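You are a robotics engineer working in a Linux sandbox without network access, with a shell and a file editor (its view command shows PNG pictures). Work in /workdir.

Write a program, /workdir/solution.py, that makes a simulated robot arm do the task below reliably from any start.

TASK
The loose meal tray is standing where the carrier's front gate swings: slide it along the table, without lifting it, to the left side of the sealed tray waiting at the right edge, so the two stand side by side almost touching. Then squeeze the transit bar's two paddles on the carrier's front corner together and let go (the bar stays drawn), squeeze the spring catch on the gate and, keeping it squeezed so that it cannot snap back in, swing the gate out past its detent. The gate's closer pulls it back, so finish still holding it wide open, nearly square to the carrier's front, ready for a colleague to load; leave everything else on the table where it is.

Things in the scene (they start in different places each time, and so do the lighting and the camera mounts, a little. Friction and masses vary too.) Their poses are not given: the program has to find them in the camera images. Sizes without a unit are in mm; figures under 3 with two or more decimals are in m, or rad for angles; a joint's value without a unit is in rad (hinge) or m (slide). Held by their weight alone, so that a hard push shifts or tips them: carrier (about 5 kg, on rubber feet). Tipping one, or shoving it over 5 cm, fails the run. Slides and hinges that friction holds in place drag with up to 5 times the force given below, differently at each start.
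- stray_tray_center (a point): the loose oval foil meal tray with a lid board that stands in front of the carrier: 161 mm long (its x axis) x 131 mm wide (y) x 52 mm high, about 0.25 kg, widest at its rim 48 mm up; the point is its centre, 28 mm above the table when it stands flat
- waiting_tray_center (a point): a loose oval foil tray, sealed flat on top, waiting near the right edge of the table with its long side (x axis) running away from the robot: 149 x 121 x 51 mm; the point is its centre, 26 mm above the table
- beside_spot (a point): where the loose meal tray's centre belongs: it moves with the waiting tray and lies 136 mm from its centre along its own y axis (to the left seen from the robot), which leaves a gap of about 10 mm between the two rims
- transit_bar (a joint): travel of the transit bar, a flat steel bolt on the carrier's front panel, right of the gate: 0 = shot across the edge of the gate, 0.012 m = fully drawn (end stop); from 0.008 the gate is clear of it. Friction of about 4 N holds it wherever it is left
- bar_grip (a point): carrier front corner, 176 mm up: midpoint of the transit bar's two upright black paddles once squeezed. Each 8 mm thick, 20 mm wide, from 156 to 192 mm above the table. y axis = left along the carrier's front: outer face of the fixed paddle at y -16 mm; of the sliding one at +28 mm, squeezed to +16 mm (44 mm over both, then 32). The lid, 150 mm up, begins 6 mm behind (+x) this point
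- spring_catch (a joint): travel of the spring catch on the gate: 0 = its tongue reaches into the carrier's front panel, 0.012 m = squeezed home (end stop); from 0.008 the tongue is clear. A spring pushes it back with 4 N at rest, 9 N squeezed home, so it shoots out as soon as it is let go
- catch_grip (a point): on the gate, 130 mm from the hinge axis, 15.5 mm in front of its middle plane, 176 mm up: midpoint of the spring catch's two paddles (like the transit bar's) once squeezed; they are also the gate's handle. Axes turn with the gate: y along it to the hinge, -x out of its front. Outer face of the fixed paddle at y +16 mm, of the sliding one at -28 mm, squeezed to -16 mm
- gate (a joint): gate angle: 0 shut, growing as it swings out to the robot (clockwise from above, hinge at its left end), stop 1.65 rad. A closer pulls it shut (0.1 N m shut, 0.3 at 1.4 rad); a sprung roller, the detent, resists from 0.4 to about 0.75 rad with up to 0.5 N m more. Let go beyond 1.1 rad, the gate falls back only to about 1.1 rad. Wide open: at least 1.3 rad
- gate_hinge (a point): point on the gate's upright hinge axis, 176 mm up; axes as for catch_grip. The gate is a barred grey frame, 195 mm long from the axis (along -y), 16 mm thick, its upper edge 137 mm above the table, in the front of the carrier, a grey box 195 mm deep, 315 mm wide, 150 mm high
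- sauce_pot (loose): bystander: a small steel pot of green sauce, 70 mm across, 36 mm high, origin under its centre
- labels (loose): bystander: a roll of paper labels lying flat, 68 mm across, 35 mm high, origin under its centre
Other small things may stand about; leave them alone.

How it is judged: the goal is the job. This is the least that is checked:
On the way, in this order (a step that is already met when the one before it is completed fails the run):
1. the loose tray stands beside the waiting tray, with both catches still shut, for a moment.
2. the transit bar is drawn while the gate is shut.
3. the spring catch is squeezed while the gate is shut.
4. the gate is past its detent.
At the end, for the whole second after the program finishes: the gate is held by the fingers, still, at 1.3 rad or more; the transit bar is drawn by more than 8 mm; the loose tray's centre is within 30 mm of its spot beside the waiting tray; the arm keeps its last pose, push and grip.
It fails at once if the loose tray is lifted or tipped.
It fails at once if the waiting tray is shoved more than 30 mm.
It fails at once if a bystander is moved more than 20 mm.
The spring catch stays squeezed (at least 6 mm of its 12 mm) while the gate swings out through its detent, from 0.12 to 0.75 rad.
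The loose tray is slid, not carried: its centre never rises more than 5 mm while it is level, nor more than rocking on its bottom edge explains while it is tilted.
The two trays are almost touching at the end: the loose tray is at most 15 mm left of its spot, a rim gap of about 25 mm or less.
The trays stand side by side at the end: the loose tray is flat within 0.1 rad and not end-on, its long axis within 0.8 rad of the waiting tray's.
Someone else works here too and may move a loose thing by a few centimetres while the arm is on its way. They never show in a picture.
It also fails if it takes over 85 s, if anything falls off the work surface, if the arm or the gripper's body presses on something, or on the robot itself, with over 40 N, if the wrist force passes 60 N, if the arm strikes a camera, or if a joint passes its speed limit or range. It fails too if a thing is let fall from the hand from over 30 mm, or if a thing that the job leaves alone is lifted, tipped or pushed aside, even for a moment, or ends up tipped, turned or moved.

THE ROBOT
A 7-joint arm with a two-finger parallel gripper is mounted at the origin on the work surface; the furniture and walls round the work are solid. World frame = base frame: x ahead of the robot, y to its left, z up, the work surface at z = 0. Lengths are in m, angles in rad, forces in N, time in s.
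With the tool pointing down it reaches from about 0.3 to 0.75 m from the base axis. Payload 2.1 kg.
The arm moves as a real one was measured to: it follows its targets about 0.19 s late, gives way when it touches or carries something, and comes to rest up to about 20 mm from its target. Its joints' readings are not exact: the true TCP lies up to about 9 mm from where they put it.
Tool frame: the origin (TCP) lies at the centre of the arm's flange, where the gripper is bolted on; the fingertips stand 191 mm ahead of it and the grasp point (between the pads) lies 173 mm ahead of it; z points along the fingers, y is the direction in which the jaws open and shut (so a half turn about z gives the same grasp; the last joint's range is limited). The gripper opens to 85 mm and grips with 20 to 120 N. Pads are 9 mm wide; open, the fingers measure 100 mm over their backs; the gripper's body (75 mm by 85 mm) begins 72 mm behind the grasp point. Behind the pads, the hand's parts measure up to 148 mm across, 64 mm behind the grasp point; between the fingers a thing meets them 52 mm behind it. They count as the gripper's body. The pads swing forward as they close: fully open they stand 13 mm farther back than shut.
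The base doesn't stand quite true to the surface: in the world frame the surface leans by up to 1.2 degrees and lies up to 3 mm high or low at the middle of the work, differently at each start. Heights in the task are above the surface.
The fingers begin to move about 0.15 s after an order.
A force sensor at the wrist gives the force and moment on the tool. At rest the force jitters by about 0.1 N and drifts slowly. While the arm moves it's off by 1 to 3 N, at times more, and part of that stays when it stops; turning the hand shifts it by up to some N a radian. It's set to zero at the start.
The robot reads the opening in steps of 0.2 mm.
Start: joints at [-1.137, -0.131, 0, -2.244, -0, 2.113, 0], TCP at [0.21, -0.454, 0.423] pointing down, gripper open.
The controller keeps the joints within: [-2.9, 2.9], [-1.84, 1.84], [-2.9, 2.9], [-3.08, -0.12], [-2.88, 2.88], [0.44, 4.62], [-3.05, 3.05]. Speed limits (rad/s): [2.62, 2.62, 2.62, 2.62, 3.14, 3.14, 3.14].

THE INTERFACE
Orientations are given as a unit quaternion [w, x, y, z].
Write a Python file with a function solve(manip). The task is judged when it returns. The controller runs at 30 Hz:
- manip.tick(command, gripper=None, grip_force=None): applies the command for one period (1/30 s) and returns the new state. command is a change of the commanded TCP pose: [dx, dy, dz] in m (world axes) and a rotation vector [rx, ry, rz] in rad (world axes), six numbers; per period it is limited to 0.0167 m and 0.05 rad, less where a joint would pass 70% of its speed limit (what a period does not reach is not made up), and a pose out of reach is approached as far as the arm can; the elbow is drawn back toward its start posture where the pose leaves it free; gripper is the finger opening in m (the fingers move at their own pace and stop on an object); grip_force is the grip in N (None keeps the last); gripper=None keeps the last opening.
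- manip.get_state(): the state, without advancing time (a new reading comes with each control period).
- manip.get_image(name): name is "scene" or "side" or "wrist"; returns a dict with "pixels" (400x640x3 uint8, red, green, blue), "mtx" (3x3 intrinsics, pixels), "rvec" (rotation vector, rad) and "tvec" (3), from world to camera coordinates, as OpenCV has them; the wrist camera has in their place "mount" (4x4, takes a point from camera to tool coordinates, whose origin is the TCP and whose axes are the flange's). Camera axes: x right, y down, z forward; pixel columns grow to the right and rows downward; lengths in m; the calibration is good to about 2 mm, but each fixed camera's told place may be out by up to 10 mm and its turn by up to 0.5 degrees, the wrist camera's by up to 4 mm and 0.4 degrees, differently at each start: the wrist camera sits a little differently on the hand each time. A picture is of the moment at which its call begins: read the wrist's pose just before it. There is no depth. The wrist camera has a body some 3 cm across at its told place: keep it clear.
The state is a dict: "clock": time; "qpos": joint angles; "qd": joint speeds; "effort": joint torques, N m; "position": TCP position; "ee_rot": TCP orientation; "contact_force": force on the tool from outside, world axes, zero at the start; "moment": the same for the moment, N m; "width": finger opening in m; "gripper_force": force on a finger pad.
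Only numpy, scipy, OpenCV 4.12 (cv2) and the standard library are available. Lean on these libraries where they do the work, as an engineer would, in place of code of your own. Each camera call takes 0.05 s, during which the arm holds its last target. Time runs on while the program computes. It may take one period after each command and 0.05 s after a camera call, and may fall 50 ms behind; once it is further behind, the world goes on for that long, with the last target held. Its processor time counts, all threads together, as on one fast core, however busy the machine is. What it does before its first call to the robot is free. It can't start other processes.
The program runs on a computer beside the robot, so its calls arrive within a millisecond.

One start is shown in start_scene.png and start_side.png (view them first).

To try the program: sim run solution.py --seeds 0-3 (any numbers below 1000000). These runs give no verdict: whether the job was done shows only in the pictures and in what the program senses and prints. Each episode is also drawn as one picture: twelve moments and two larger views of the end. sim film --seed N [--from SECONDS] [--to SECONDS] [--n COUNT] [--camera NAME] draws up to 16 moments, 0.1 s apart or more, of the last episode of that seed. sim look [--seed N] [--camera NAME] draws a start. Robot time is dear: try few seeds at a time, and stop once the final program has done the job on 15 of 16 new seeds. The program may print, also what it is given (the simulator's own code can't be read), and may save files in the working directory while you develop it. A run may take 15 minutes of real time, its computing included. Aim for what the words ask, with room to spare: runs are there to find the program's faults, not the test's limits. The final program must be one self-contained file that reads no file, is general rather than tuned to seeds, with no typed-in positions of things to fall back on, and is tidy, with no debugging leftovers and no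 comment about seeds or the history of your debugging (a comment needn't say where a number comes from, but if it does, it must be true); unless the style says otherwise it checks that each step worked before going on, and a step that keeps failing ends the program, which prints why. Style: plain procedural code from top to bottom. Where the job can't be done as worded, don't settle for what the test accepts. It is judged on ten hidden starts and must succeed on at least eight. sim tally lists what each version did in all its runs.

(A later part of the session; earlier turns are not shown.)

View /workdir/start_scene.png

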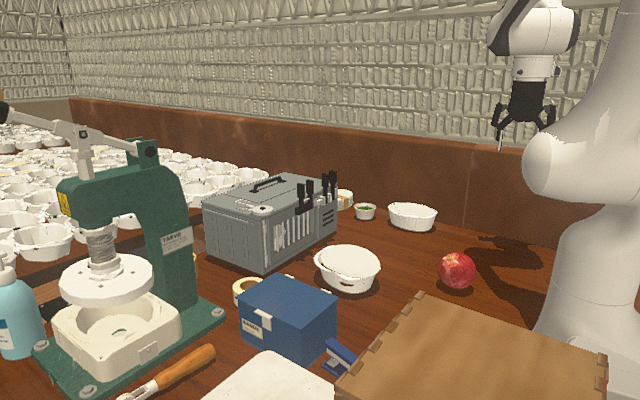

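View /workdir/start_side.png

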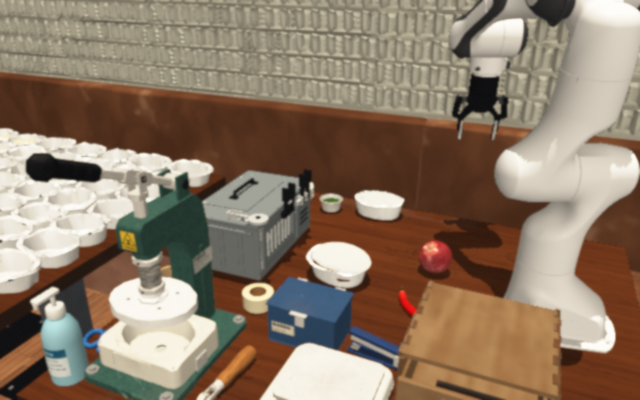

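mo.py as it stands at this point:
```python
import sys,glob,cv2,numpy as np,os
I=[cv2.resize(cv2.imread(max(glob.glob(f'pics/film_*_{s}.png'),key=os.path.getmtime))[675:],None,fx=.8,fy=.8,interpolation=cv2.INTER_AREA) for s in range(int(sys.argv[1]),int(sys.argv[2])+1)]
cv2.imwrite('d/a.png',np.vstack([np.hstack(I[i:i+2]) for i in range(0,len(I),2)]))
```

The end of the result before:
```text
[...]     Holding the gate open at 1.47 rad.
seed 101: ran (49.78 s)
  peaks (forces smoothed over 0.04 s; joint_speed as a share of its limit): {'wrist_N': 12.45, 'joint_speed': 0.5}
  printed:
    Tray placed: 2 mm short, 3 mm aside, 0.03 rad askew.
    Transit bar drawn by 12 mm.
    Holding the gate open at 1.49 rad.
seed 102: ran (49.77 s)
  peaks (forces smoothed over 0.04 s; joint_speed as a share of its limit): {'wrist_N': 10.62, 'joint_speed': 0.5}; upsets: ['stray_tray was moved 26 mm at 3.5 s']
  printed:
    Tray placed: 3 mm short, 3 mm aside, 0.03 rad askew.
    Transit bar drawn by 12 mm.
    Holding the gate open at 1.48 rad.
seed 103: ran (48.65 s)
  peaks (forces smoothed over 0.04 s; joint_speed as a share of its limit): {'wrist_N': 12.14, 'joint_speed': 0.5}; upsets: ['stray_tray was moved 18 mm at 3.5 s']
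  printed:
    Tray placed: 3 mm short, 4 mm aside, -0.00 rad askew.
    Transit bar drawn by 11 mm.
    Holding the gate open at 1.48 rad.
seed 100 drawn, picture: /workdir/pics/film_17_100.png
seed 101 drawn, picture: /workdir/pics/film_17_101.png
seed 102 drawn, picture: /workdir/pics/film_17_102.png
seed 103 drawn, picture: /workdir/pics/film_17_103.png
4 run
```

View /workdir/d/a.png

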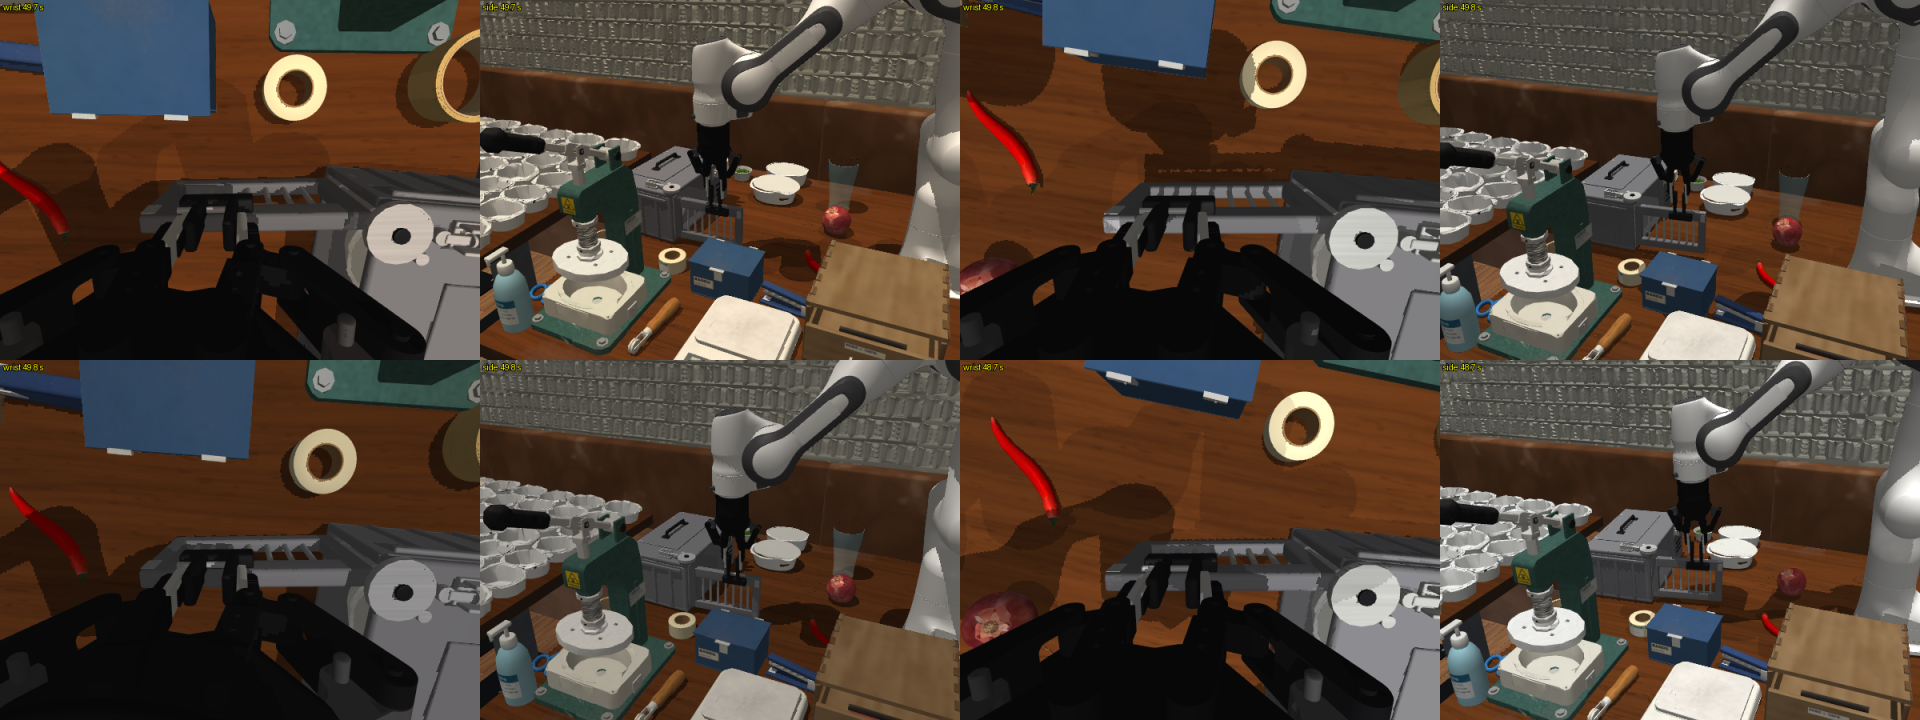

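```bash
cd /workdir; sim run solution.py --seeds 104-109 | grep -v drawn; python3 mo.py 104 109; f=$(sim film --seed 103 --from 12 --to 24 --n 9 --camera wrist | awk '{print $2}'); cp $f d/b.png
```

View /workdir/d/a.png

View /workdir/d/b.png

```text
seed 104: ran (49.18 s)
  peaks (forces smoothed over 0.04 s; joint_speed as a share of its limit): {'wrist_N': 9.92, 'joint_speed': 0.5}
  printed:
    Tray placed: 3 mm short, 1 mm aside, 0.02 rad askew.
    Holding the gate open at 1.48 rad.
seed 105: ran (49.52 s)
  peaks (forces smoothed over 0.04 s; joint_speed as a share of its limit): {'wrist_N': 10.56, 'joint_speed': 0.5}; upsets: ['stray_tray was moved 29 mm at 3.7 s']
  printed:
    Tray placed: 2 mm short, 3 mm aside, 0.03 rad askew.
    Holding the gate open at 1.48 rad.
seed 106: ran (48.52 s)
  peaks (forces smoothed over 0.04 s; joint_speed as a share of its limit): {'wrist_N': 12.28, 'joint_speed': 0.51}
  printed:
    Tray placed: 2 mm short, 4 mm aside, 0.01 rad askew.
    Holding the gate open at 1.50 rad.
seed 107: ran (48.48 s)
  peaks (forces smoothed over 0.04 s; joint_speed as a share of its limit): {'wrist_N': 12.22, 'joint_speed': 0.5}
  printed:
    Tray placed: 4 mm short, 3 mm aside, 0.02 rad askew.
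    Holding the gate open at 1.49 rad.
seed 108: ran (48.4 s)
  peaks (forces smoothed over 0.04 s; joint_speed as a share of its limit): {'wrist_N': 11.13, 'joint_speed': 0.5}; upsets: ['stray_tray was moved 27 mm at 3.5 s']
  printed:
    Tray placed: 4 mm short, 2 mm aside, 0.03 rad askew.
    Holding the gate open at 1.49 rad.
seed 109: ran (48.47 s)
  peaks (forces smoothed over 0.04 s; joint_speed as a share of its limit): {'wrist_N': 10.24, 'joint_speed': 0.5}
  printed:
    Tray placed: 2 mm short, -1 mm aside, 0.04 rad askew.
    Holding the gate open at 1.48 rad.
6 run
```

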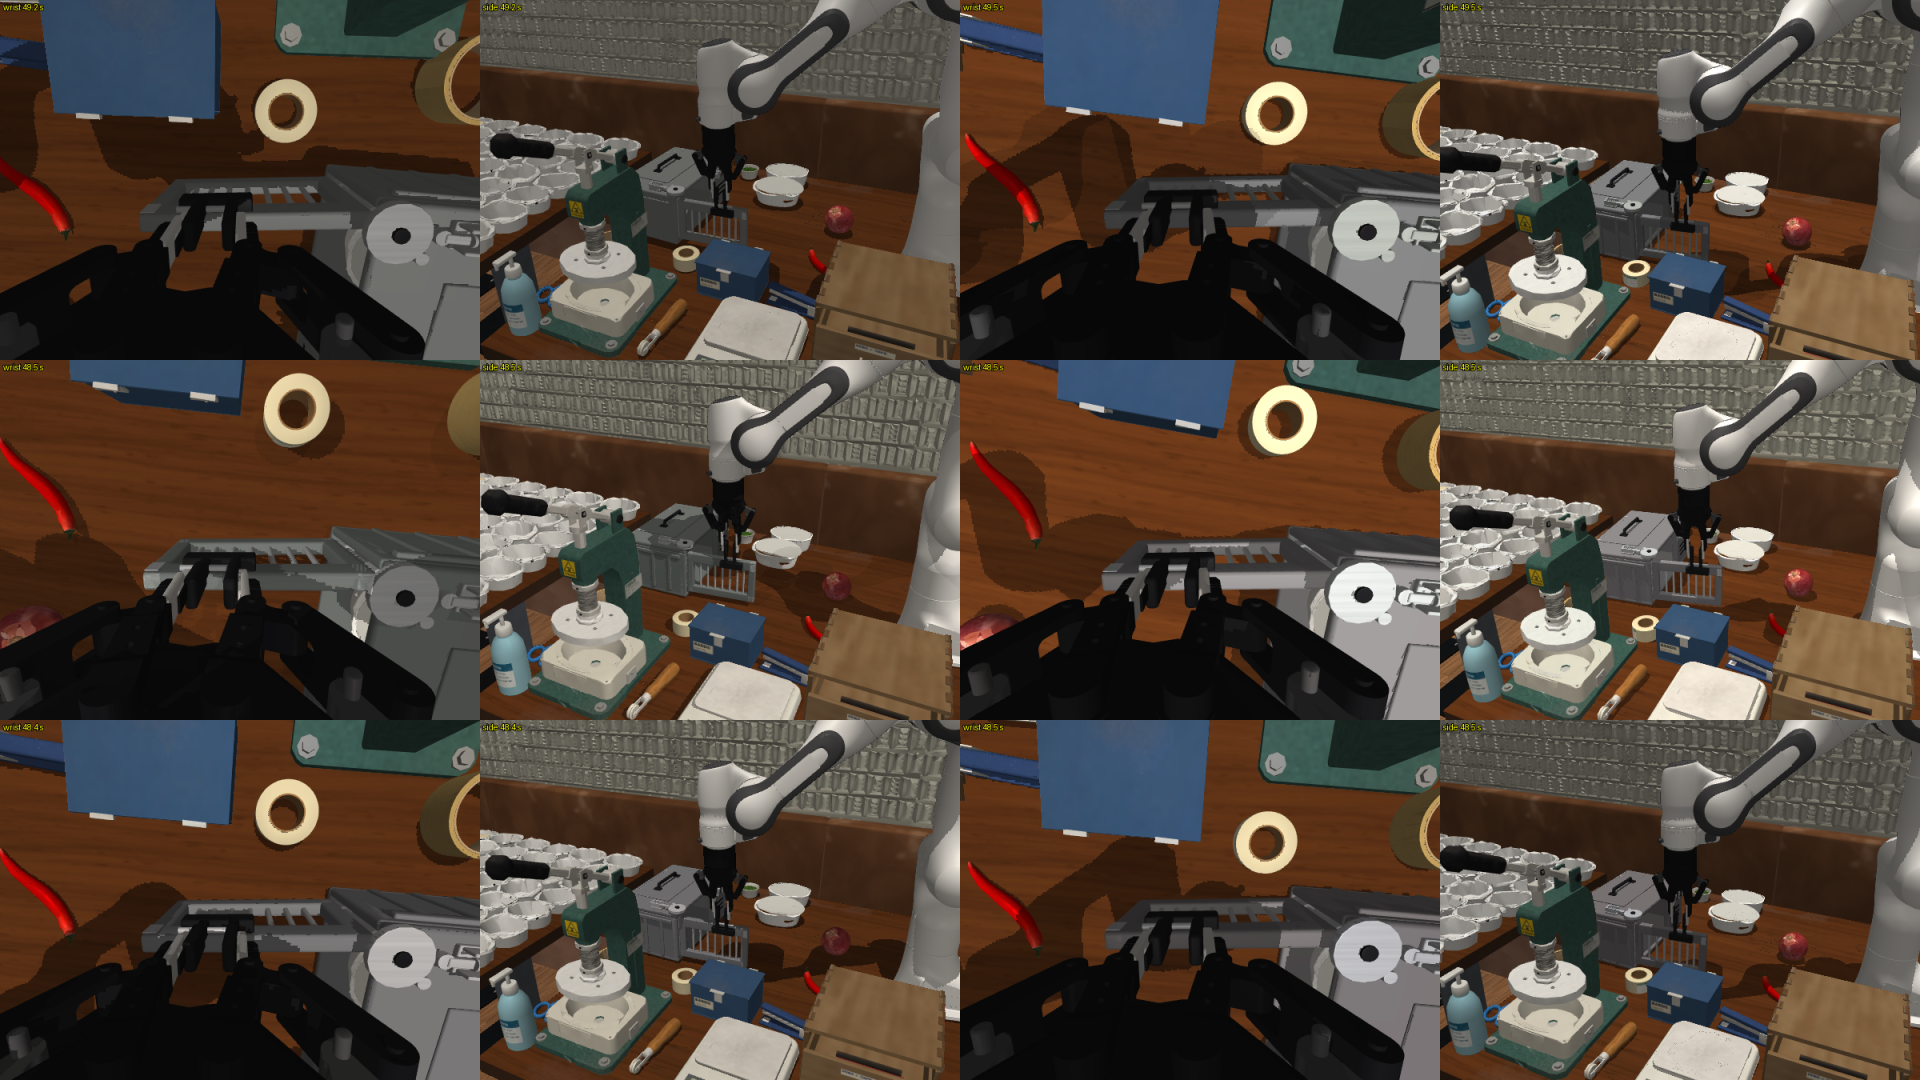

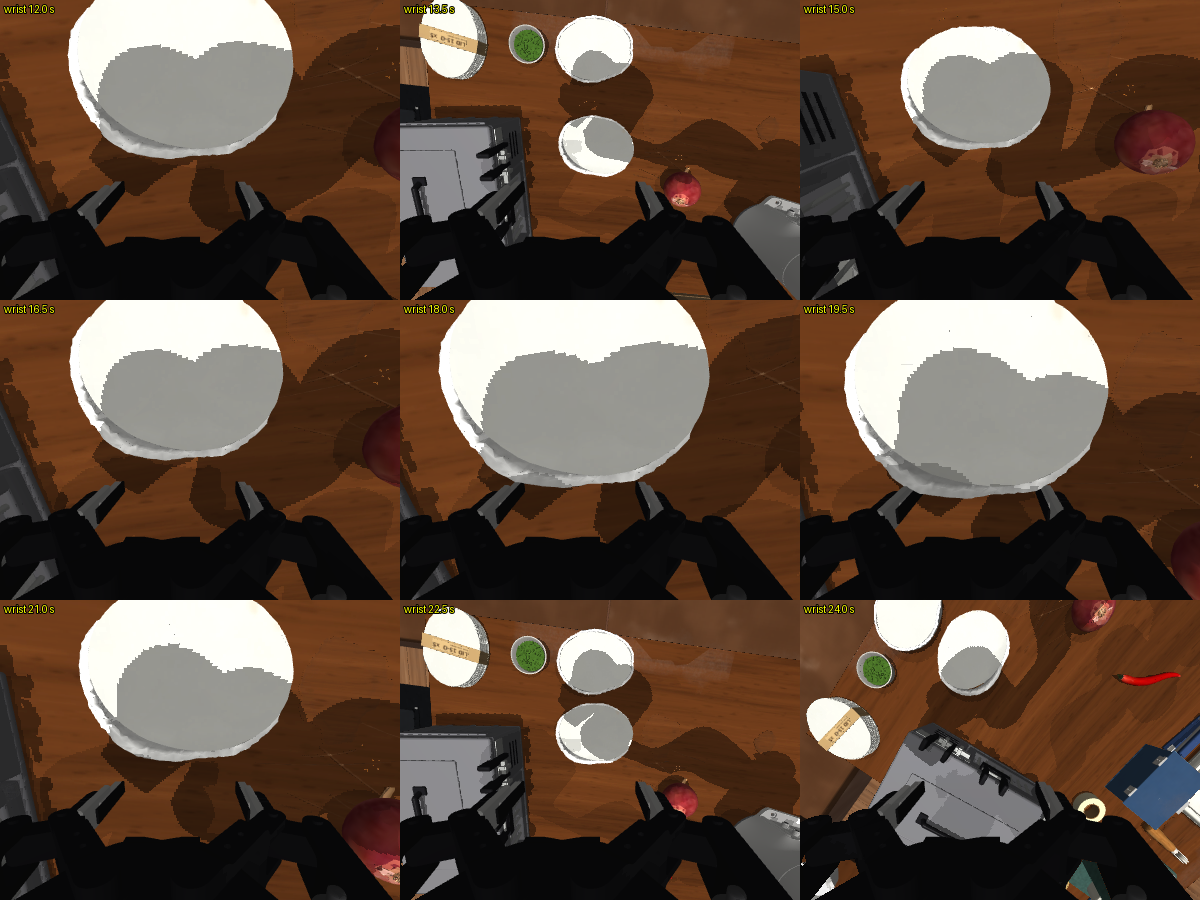

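```bash
cd /workdir; cat > gap.py <<'E'
exec(open('off.py').read().split('rows=[]')[0])
from scipy.spatial import cKDTree
R=[]
for f in sorted(glob.glob('d/r_*.pk')):
    log,pics,ev=pickle.load(open(f,'rb'));cam,clear=S.calibrate_camera(M(pics[0]))
    ft=[e for e in ev if e[0]=='fit_tray'];e=[p for p in pics if p[1]['clock']<=ft[-1][1]][-1]
    v=S.photograph(dict(manip=M(e),camera=cam,clear=clear,lean=S.Rotation.identity()));t,w=ft[-2][3],ft[-1][3]
    m=cv2.resize(S.foil_mask(v),None,fx=4,fy=4,interpolation=0)
    C=[S.on_plane(v['camera'],(c[:,0]-1.5)/4,(t[2]+w[2])/2) for c in cv2.findContours(m,0,1)[0] if len(c)>500]
    a,b=[min(C,key=lambda c:np.linalg.norm(c.mean(0)-p[:2])) for p in (t,w)]
    A,B=[S.turned(c.T,-w[3]).T*1000 for c in (a,b)]
    print(t,w,'gap',cKDTree(a).query(b)[0].min().round(4),np.ptp(A,axis=0),np.ptp(B,axis=0),(A.max(0)+A.min(0)-B.max(0)-B.min(0))/2)
    R.append(cv2.resize(e[2]['pixels'][:240,220:400,::-1],None,fx=2.5,fy=2.5))
cv2.imwrite('d/b.png',np.hstack(R))
E
python3 gap.py; sim film --seed 103 --from 22.6 --to 22.8 --n 2 --camera wrist
```

View /workdir/d/b.png

```text
[ 0.4451 -0.2252  0.0575  0.2171] [ 0.4694 -0.3613  0.0569  0.1558] gap 0.0144 [159.7902 129.7172] [148.563 119.809] [ -3.3175 138.2785]
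[ 0.4574 -0.2259  0.0585  0.136 ] [ 0.4699 -0.3634  0.0605  0.0833] gap 0.0143 [160.1589 128.6369] [149.5818 120.9029] [ -1.1009 137.3873]
[ 0.4573 -0.2335  0.0506  0.1385] [ 0.4695 -0.3711  0.0508  0.0972] gap 0.0134 [160.8537 128.4583] [150.3887 119.3233] [  0.7436 137.2757]
[ 0.4471 -0.2326  0.0509  0.0586] [ 0.4465 -0.3711  0.0478 -0.0076] gap 0.0138 [161.2938 130.7629] [149.5415 119.9006] [ -0.7286 136.9699]
picture: /workdir/pics/part_3_103.png
```

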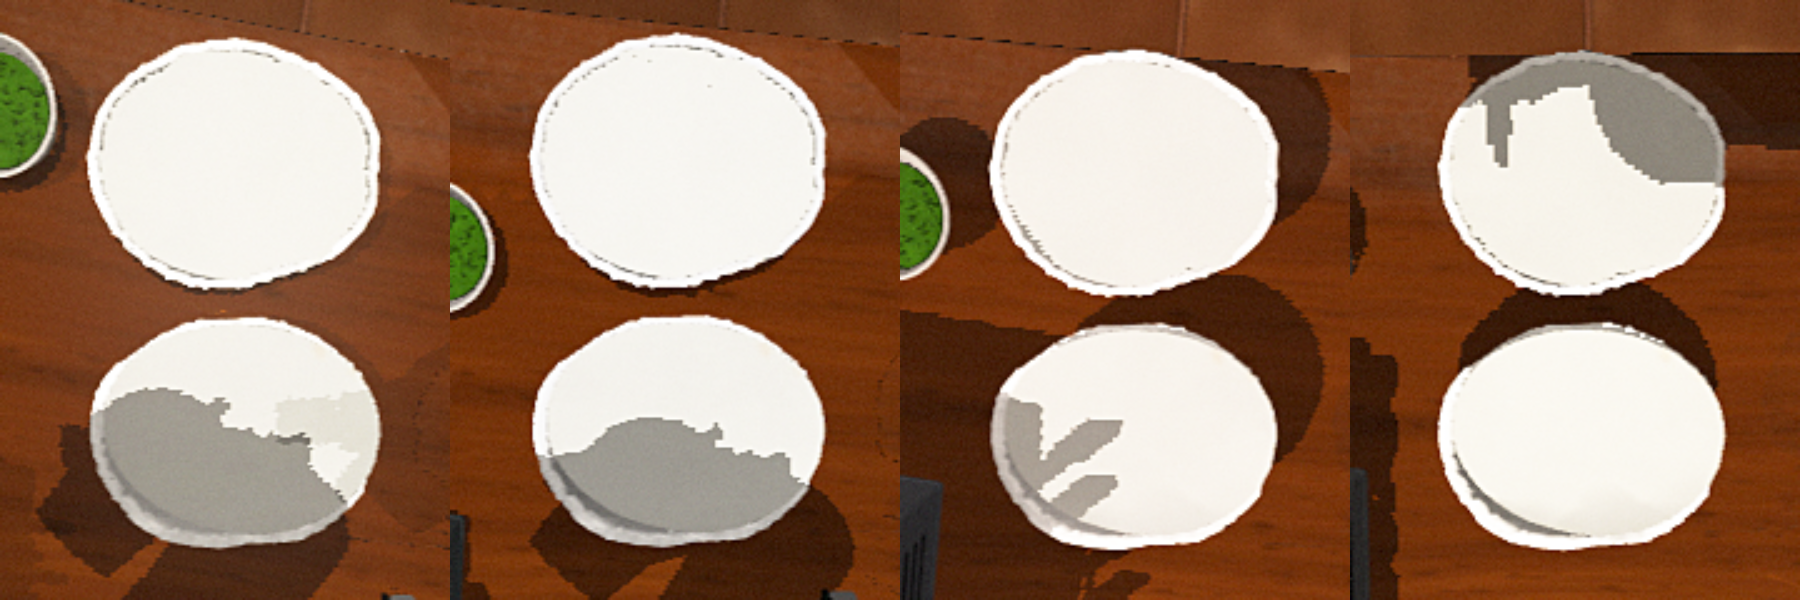

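```bash
cd /workdir; sim run solution.py --seeds 110-115 | grep -v picture; python3 mo.py 110 115; sim tally
```

View /workdir/d/a.png

```bash
cd /workdir; sed -n '1,62p;/^# -* bar, catch/,$p' solution.py
```

```text
seed 110: ran (49.85 s)
  peaks (forces smoothed over 0.04 s; joint_speed as a share of its limit): {'wrist_N': 11.89, 'joint_speed': 0.51}
  printed:
    Tray placed: 2 mm short, 2 mm aside, 0.04 rad askew.
    Transit bar drawn by 12 mm.
    Holding the gate open at 1.50 rad.
seed 111: ran (49.23 s)
  peaks (forces smoothed over 0.04 s; joint_speed as a share of its limit): {'wrist_N': 12.31, 'joint_speed': 0.51}
  printed:
    Tray placed: -1 mm short, 8 mm aside, -0.16 rad askew.
    Transit bar drawn by 12 mm.
    Holding the gate open at 1.49 rad.
seed 112: ran (50.8 s)
  peaks (forces smoothed over 0.04 s; joint_speed as a share of its limit): {'wrist_N': 7.52, 'joint_speed': 0.5}
  printed:
    Tray placed: 2 mm short, 0 mm aside, 0.06 rad askew.
    Transit bar drawn by 12 mm.
    Holding the gate open at 1.50 rad.
seed 113: ran (49.55 s)
  peaks (forces smoothed over 0.04 s; joint_speed as a share of its limit): {'wrist_N': 11.88, 'joint_speed': 0.51}
  printed:
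    Tray placed: 2 mm short, 0 mm aside, 0.02 rad askew.
    Transit bar drawn by 11 mm.
    Holding the gate open at 1.48 rad.
seed 114: ran (49.53 s)
  peaks (forces smoothed over 0.04 s; joint_speed as a share of its limit): {'wrist_N': 12.34, 'joint_speed': 0.51}
  printed:
    Tray placed: 3 mm short, 2 mm aside, 0.03 rad askew.
    Transit bar drawn by 12 mm.
    Holding the gate open at 1.49 rad.
seed 115: ran (48.37 s)
  peaks (forces smoothed over 0.04 s; joint_speed as a share of its limit): {'wrist_N': 12.24, 'joint_speed': 0.51}
  printed:
    Tray placed: 3 mm short, 1 mm aside, 0.02 rad askew.
    Transit bar drawn by 12 mm.
    Holding the gate open at 1.49 rad.
6 run
version 1, p0.py: 1 runs, on seeds 0; peak wrist force 0 N, highest fall 0 mm, largest shift of a thing to be left alone 0 mm
version 2, p1.py: 4 runs, on seeds 0-3; peak wrist force 1 N, highest fall 0 mm, largest shift of a thing to be left alone 0 mm
version 3, p1.py: 3 runs, on seeds 0-2; peak wrist force 2 N, highest fall 0 mm, largest shift of a thing to be left alone 0 mm
version 4, p2.py: 1 runs, on seeds 1; peak wrist force 2 N, highest fall 0 mm, largest shift of a thing to be left alone 0 mm
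version 5, dbg.py: 1 runs, on seeds 2; peak wrist force 11 N, highest fall 0 mm, largest shift of a thing to be left alone 0 mm
version 6, dbg.py: 3 runs, on seeds 11-13; peak wrist force 10 N, highest fall 0 mm, largest shift of a thing to be left alone 0 mm
version 7, solution.py as it stands: 16 runs, on seeds 100-115; peak wrist force 12 N, highest fall 0 mm, largest shift of a thing to be left alone 0 mm
```

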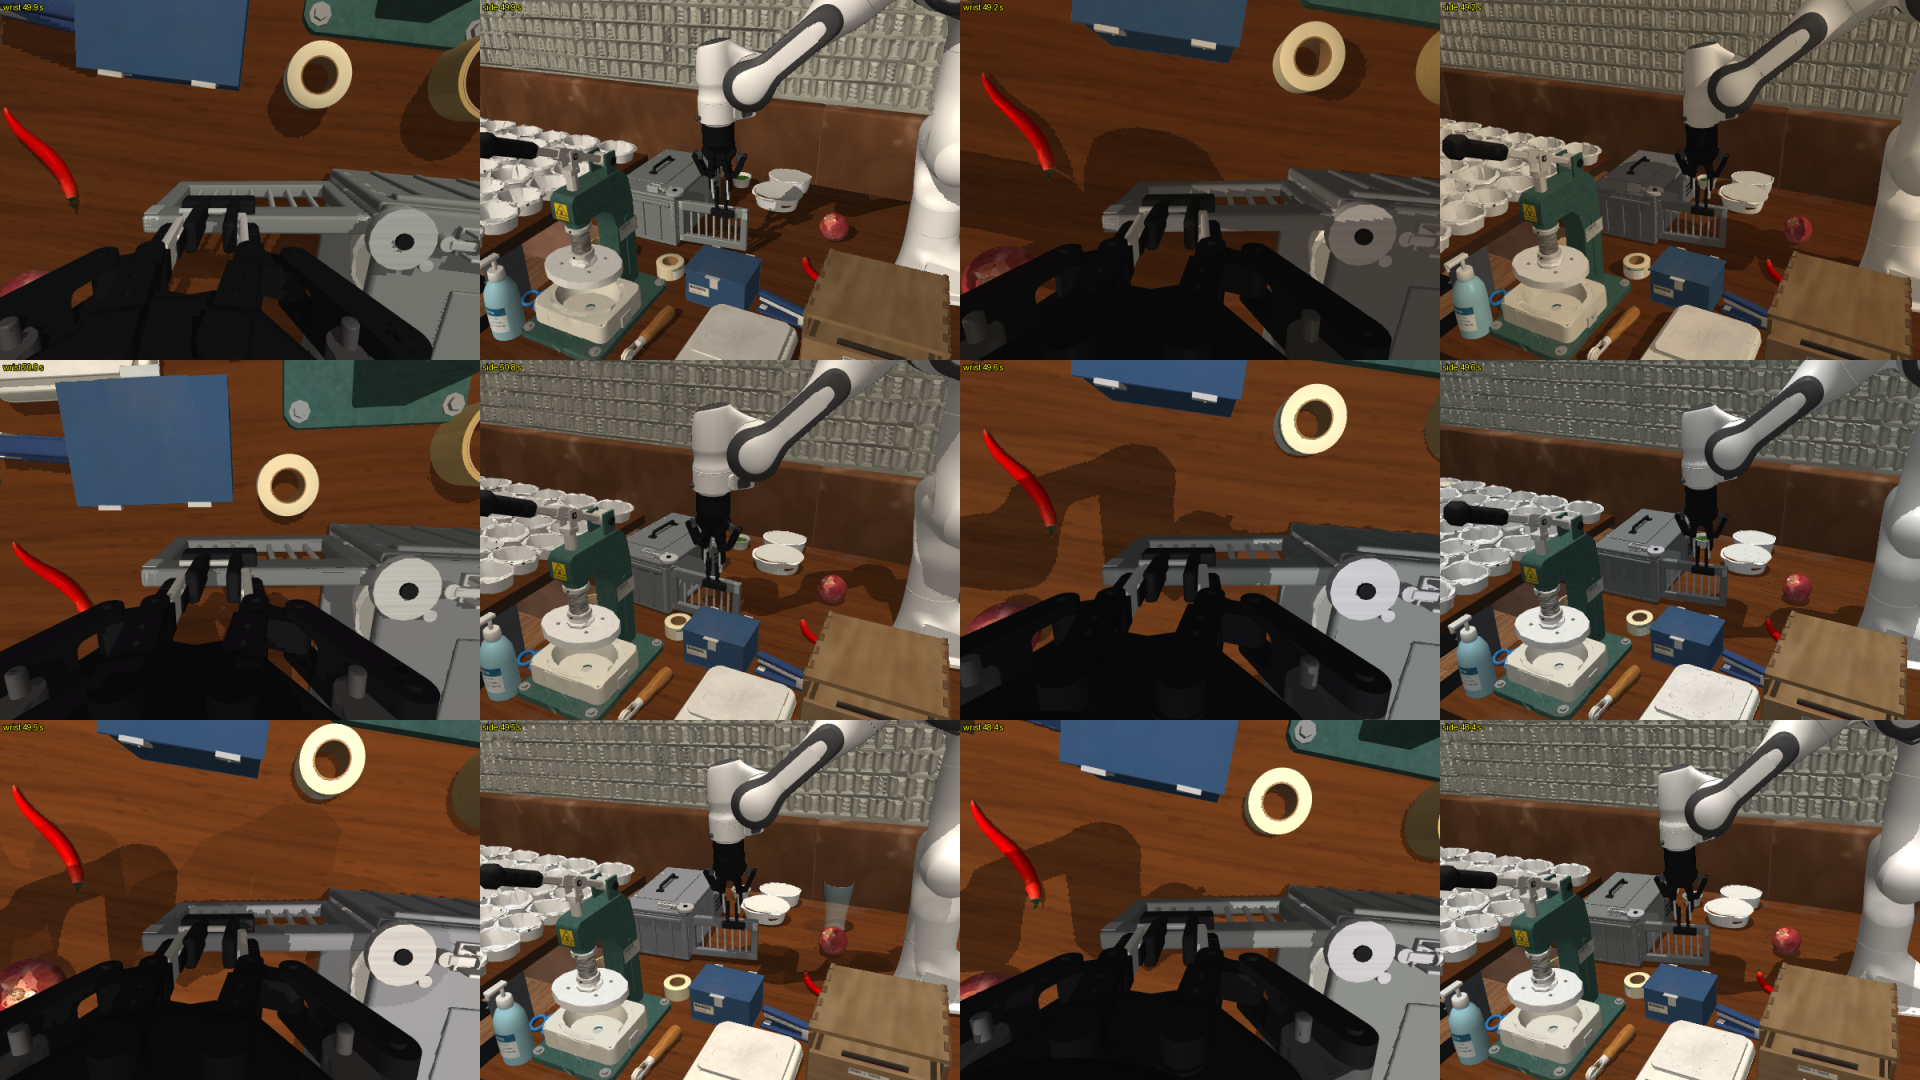

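```text
"""Slide the loose tray beside the waiting one, draw the transit bar, and hold the gate open.

Everything is measured with the wrist camera, which shares the arm's own errors with the fingers.
A hand pose is (x, y, z, yaw) of the TCP, with the fingers pointing down.
A tray pose is (x, y, z, yaw) of the centre of its rim.
A carrier pose is (x, y, z, yaw, roll, bar travel), placed at the catch's grip with the gate shut.
"""
import itertools

import cv2
import numpy as np
from scipy.ndimage import map_coordinates
from scipy.optimize import least_squares
from scipy.spatial.transform import Rotation

# Robot
RATE = 30
LAG_TICKS = 6
TRIM_GAIN = 0.06
TRIM_LIMIT = np.array([0.025, 0.025, 0.025, 0.06, 0.06, 0.06])
FULLY_OPEN = 0.085
TIP_OPEN = 0.178                            # TCP to the open fingertips
GRIP_DEPTH = 0.179                          # TCP to a grip point; keeps the tips well above the lid
PAD_HALF_WIDTH = 0.0045
BUMP_FORCE = 8.0
GRIP_FORCE = 70.0

# Hand poses from which the search begins
TABLE_VIEW = (0.50, -0.19, 0.52, 0.0)
CARRIER_VIEW = (0.60, -0.03, 0.54, 0.0)

# Trays
LOOSE_RIM = np.array([0.161, 0.131]) / 2
WAITING_RIM = np.array([0.149, 0.121]) / 2
RIM_HEIGHT = 0.048
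SPOT_OFFSET = 0.136
NEST = 0.060                                # tray centre to fingers when both touch its rim
PUSH_DEPTH = 0.02                           # fingertips below the rim while pushing
PAUSE_SHORT = 0.06                          # a long push stops this far short for a fresh look

# Carrier, in its own frame; the bar's grip and the hinge's black hub were measured in pictures
GRIP_HEIGHT = 0.176
CATCH_GRIP = np.zeros(3)
BAR_GRIP = np.array([0.0, -0.1165, 0.0])
HINGE = np.array([0.0155, 0.130, 0.0])
HUB = HINGE + [0, 0, -0.012]
HUB_RADIUS = 0.0058
# A paddle's corners, drawn in a little because its edges are rounded
PADDLE = np.array(list(itertools.product((-0.0093, 0.0093), (-0.0034, 0.0034), (-0.020, 0.0155))))
# The paddles at rest (the bar's sliding and fixed one, then the catch's) and how the bar moves them
PADDLE_CENTRES = np.array([BAR_GRIP + [0, 0.024, 0], BAR_GRIP + [0, -0.012, 0],
                           CATCH_GRIP + [0, -0.024, 0], CATCH_GRIP + [0, 0.012, 0]])
PADDLE_SLIDES = np.array([(0, -1, 0), (0, 0, 0), (0, 0, 0), (0, 0, 0)])
SPAN_FREE, SPAN_SQUEEZED = 0.044, 0.032
GATE_GOAL = 1.50


class StepFailed(Exception):
    """A step could not be done; the message says why."""


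# ---------------------------------------------------------------- motion
# ---------------------------------------------------------------- bar, catch and gate

def squeezed_home(state):
    """Under a full grip the opening reads a few millimetres less than the paddles' span."""
    return -0.007 < state["width"] - SPAN_SQUEEZED < 0.001


def let_go(arm):
    for _ in range(2 * RATE):
        if step(arm, arm["trail"][-1], FULLY_OPEN, trim=False)["width"] > FULLY_OPEN - 0.005:
            break
    move(arm, arm["trail"][-1] + [0, 0, 0.07, 0], 0.15)


def squeeze(arm, carrier, grip_point, sliding_side):
    """Straddle a pair of paddles and squeeze them home; on failure, withdraw and return False.

    The hand shifts as the sliding paddle gives, so that the fingers do not shove the carrier.
    """
    def centred(span, lift=0.0):
        middle = grip_point + [0, sliding_side * (span - SPAN_SQUEEZED) / 2, 0]
        return np.r_[carrier_points(carrier, middle) + [0, 0, GRIP_DEPTH + lift], carrier[3]]

    move(arm, centred(SPAN_FREE, 0.04), settle=0.4)
    if not move(arm, centred(SPAN_FREE), 0.06, 0.3, guarded=True):
        return False
    for opening in np.linspace(FULLY_OPEN, SPAN_FREE + 0.006, 18):
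        step(arm, centred(SPAN_FREE), opening, GRIP_FORCE)
    for opening in np.linspace(SPAN_FREE + 0.006, SPAN_SQUEEZED, 30):
        step(arm, centred(min(opening, SPAN_FREE)), opening, trim=False)
    for _ in range(18):
        state = step(arm, centred(SPAN_SQUEEZED), 0.0, trim=False)
    if squeezed_home(state):
        return True
    let_go(arm)
    return False


def draw_bar(arm, carrier):
    """Squeeze the bar's paddles, let go and see that it stays drawn. Returns the new carrier pose."""
    for _ in range(3):
        if squeeze(arm, carrier, BAR_GRIP, 1):
            let_go(arm)
            carrier[5] = SPAN_FREE - SPAN_SQUEEZED
        carrier = survey_carrier(arm, carrier[5])
        if carrier[5] > 0.0095:
            print(f"Transit bar drawn by {carrier[5] * 1000:.0f} mm.")
            return carrier
    raise StepFailed("the transit bar could not be drawn")


def squeeze_catch(arm, carrier):
    for _ in range(3):
        if squeeze(arm, carrier, CATCH_GRIP, -1):
            return carrier
        carrier = survey_carrier(arm, carrier[5])
    raise StepFailed("the spring catch could not be squeezed")


def swing_gate(arm, carrier):
    """Carry the squeezed catch round the hinge, untrimmed so that the arm can give to the gate."""
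    start = arm["trail"][-1]
    hinge = carrier_points(carrier, HINGE)
    rest_force = arm["manip"].get_state()["contact_force"]

    def swing(first, last, seconds):
        for u in np.minimum(np.arange(1, RATE * (seconds + 1.0)) / (RATE * seconds), 1):
            angle = first + (last - first) * u * u * (3 - 2 * u)
            pose = np.r_[hinge + turned(start[:3] - hinge, -angle), start[3] - angle]
            state = step(arm, pose, trim=False)
            if not squeezed_home(state):
                raise StepFailed("the spring catch slipped in the fingers")
            if np.linalg.norm(state["contact_force"] - rest_force) > 35:
                raise StepFailed(f"the gate is blocked before {angle:.2f} rad")
        held = state["position"] + tool_rotation(arm, state).apply([0, 0, GRIP_DEPTH])
        return np.angle(complex(*(start[:2] - hinge[:2])) / complex(*(held - hinge)[:2]))

    ordered = GATE_GOAL
    reached = swing(0, ordered, 6.0)
    if reached < GATE_GOAL - 0.03:
        reached = swing(ordered, ordered + min(GATE_GOAL - reached, 0.1), 0.7)
    if reached < 1.35:
        raise StepFailed(f"the gate opened only to {reached:.2f} rad")
    print(f"Holding the gate open at {reached:.2f} rad.")


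def solve(manip):
    camera, clear = calibrate_camera(manip)
    arm = {"manip": manip, "camera": camera, "clear": clear, "trim": np.zeros(6),
           "lean": Rotation.identity()}
    arm["trail"] = [hand_pose(arm, manip.get_state())] * LAG_TICKS
    try:
        slide_tray(arm)
        carrier = survey_carrier(arm, bar_travel=0.0)
        carrier = draw_bar(arm, carrier)
        carrier = squeeze_catch(arm, carrier)
        swing_gate(arm, carrier)
    except StepFailed as failure:
        print(f"Stopped: {failure}.")
```

```bash
cd /workdir; f=$(sim film --seed 111 --from 5 --to 23 --n 16 --camera wrist | awk '{print $2}'); cp $f d/b.png; mkdir -p dev; mv p0.py p1.py p2.py a1.py a2.py a3.py g.py v.py t.py ba.py geo.py gap.py off.py lg.py mo.py dbg.py dbg_tail.py dev/; ls
```

View /workdir/d/b.png

```text
d
dev
pics
solution.py
start_scene.png
start_side.png
```

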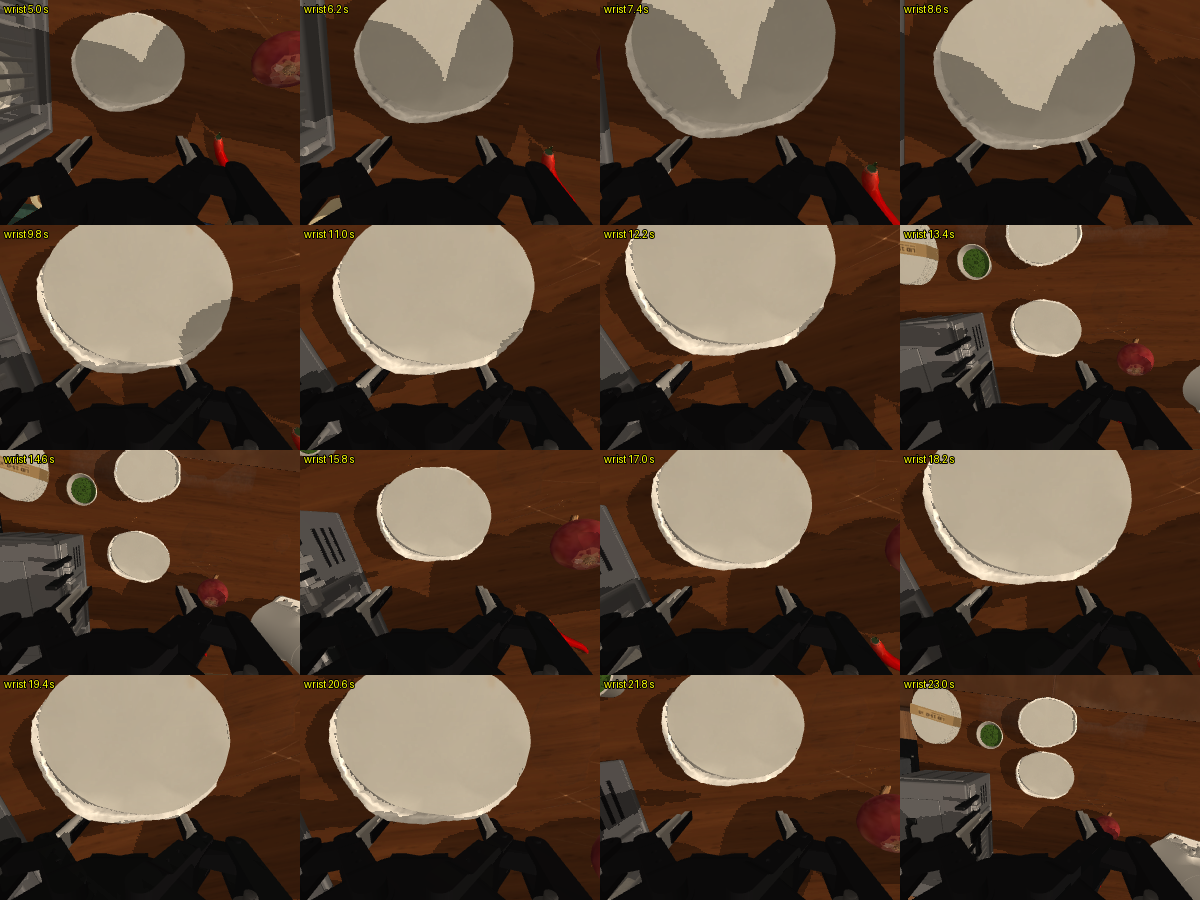

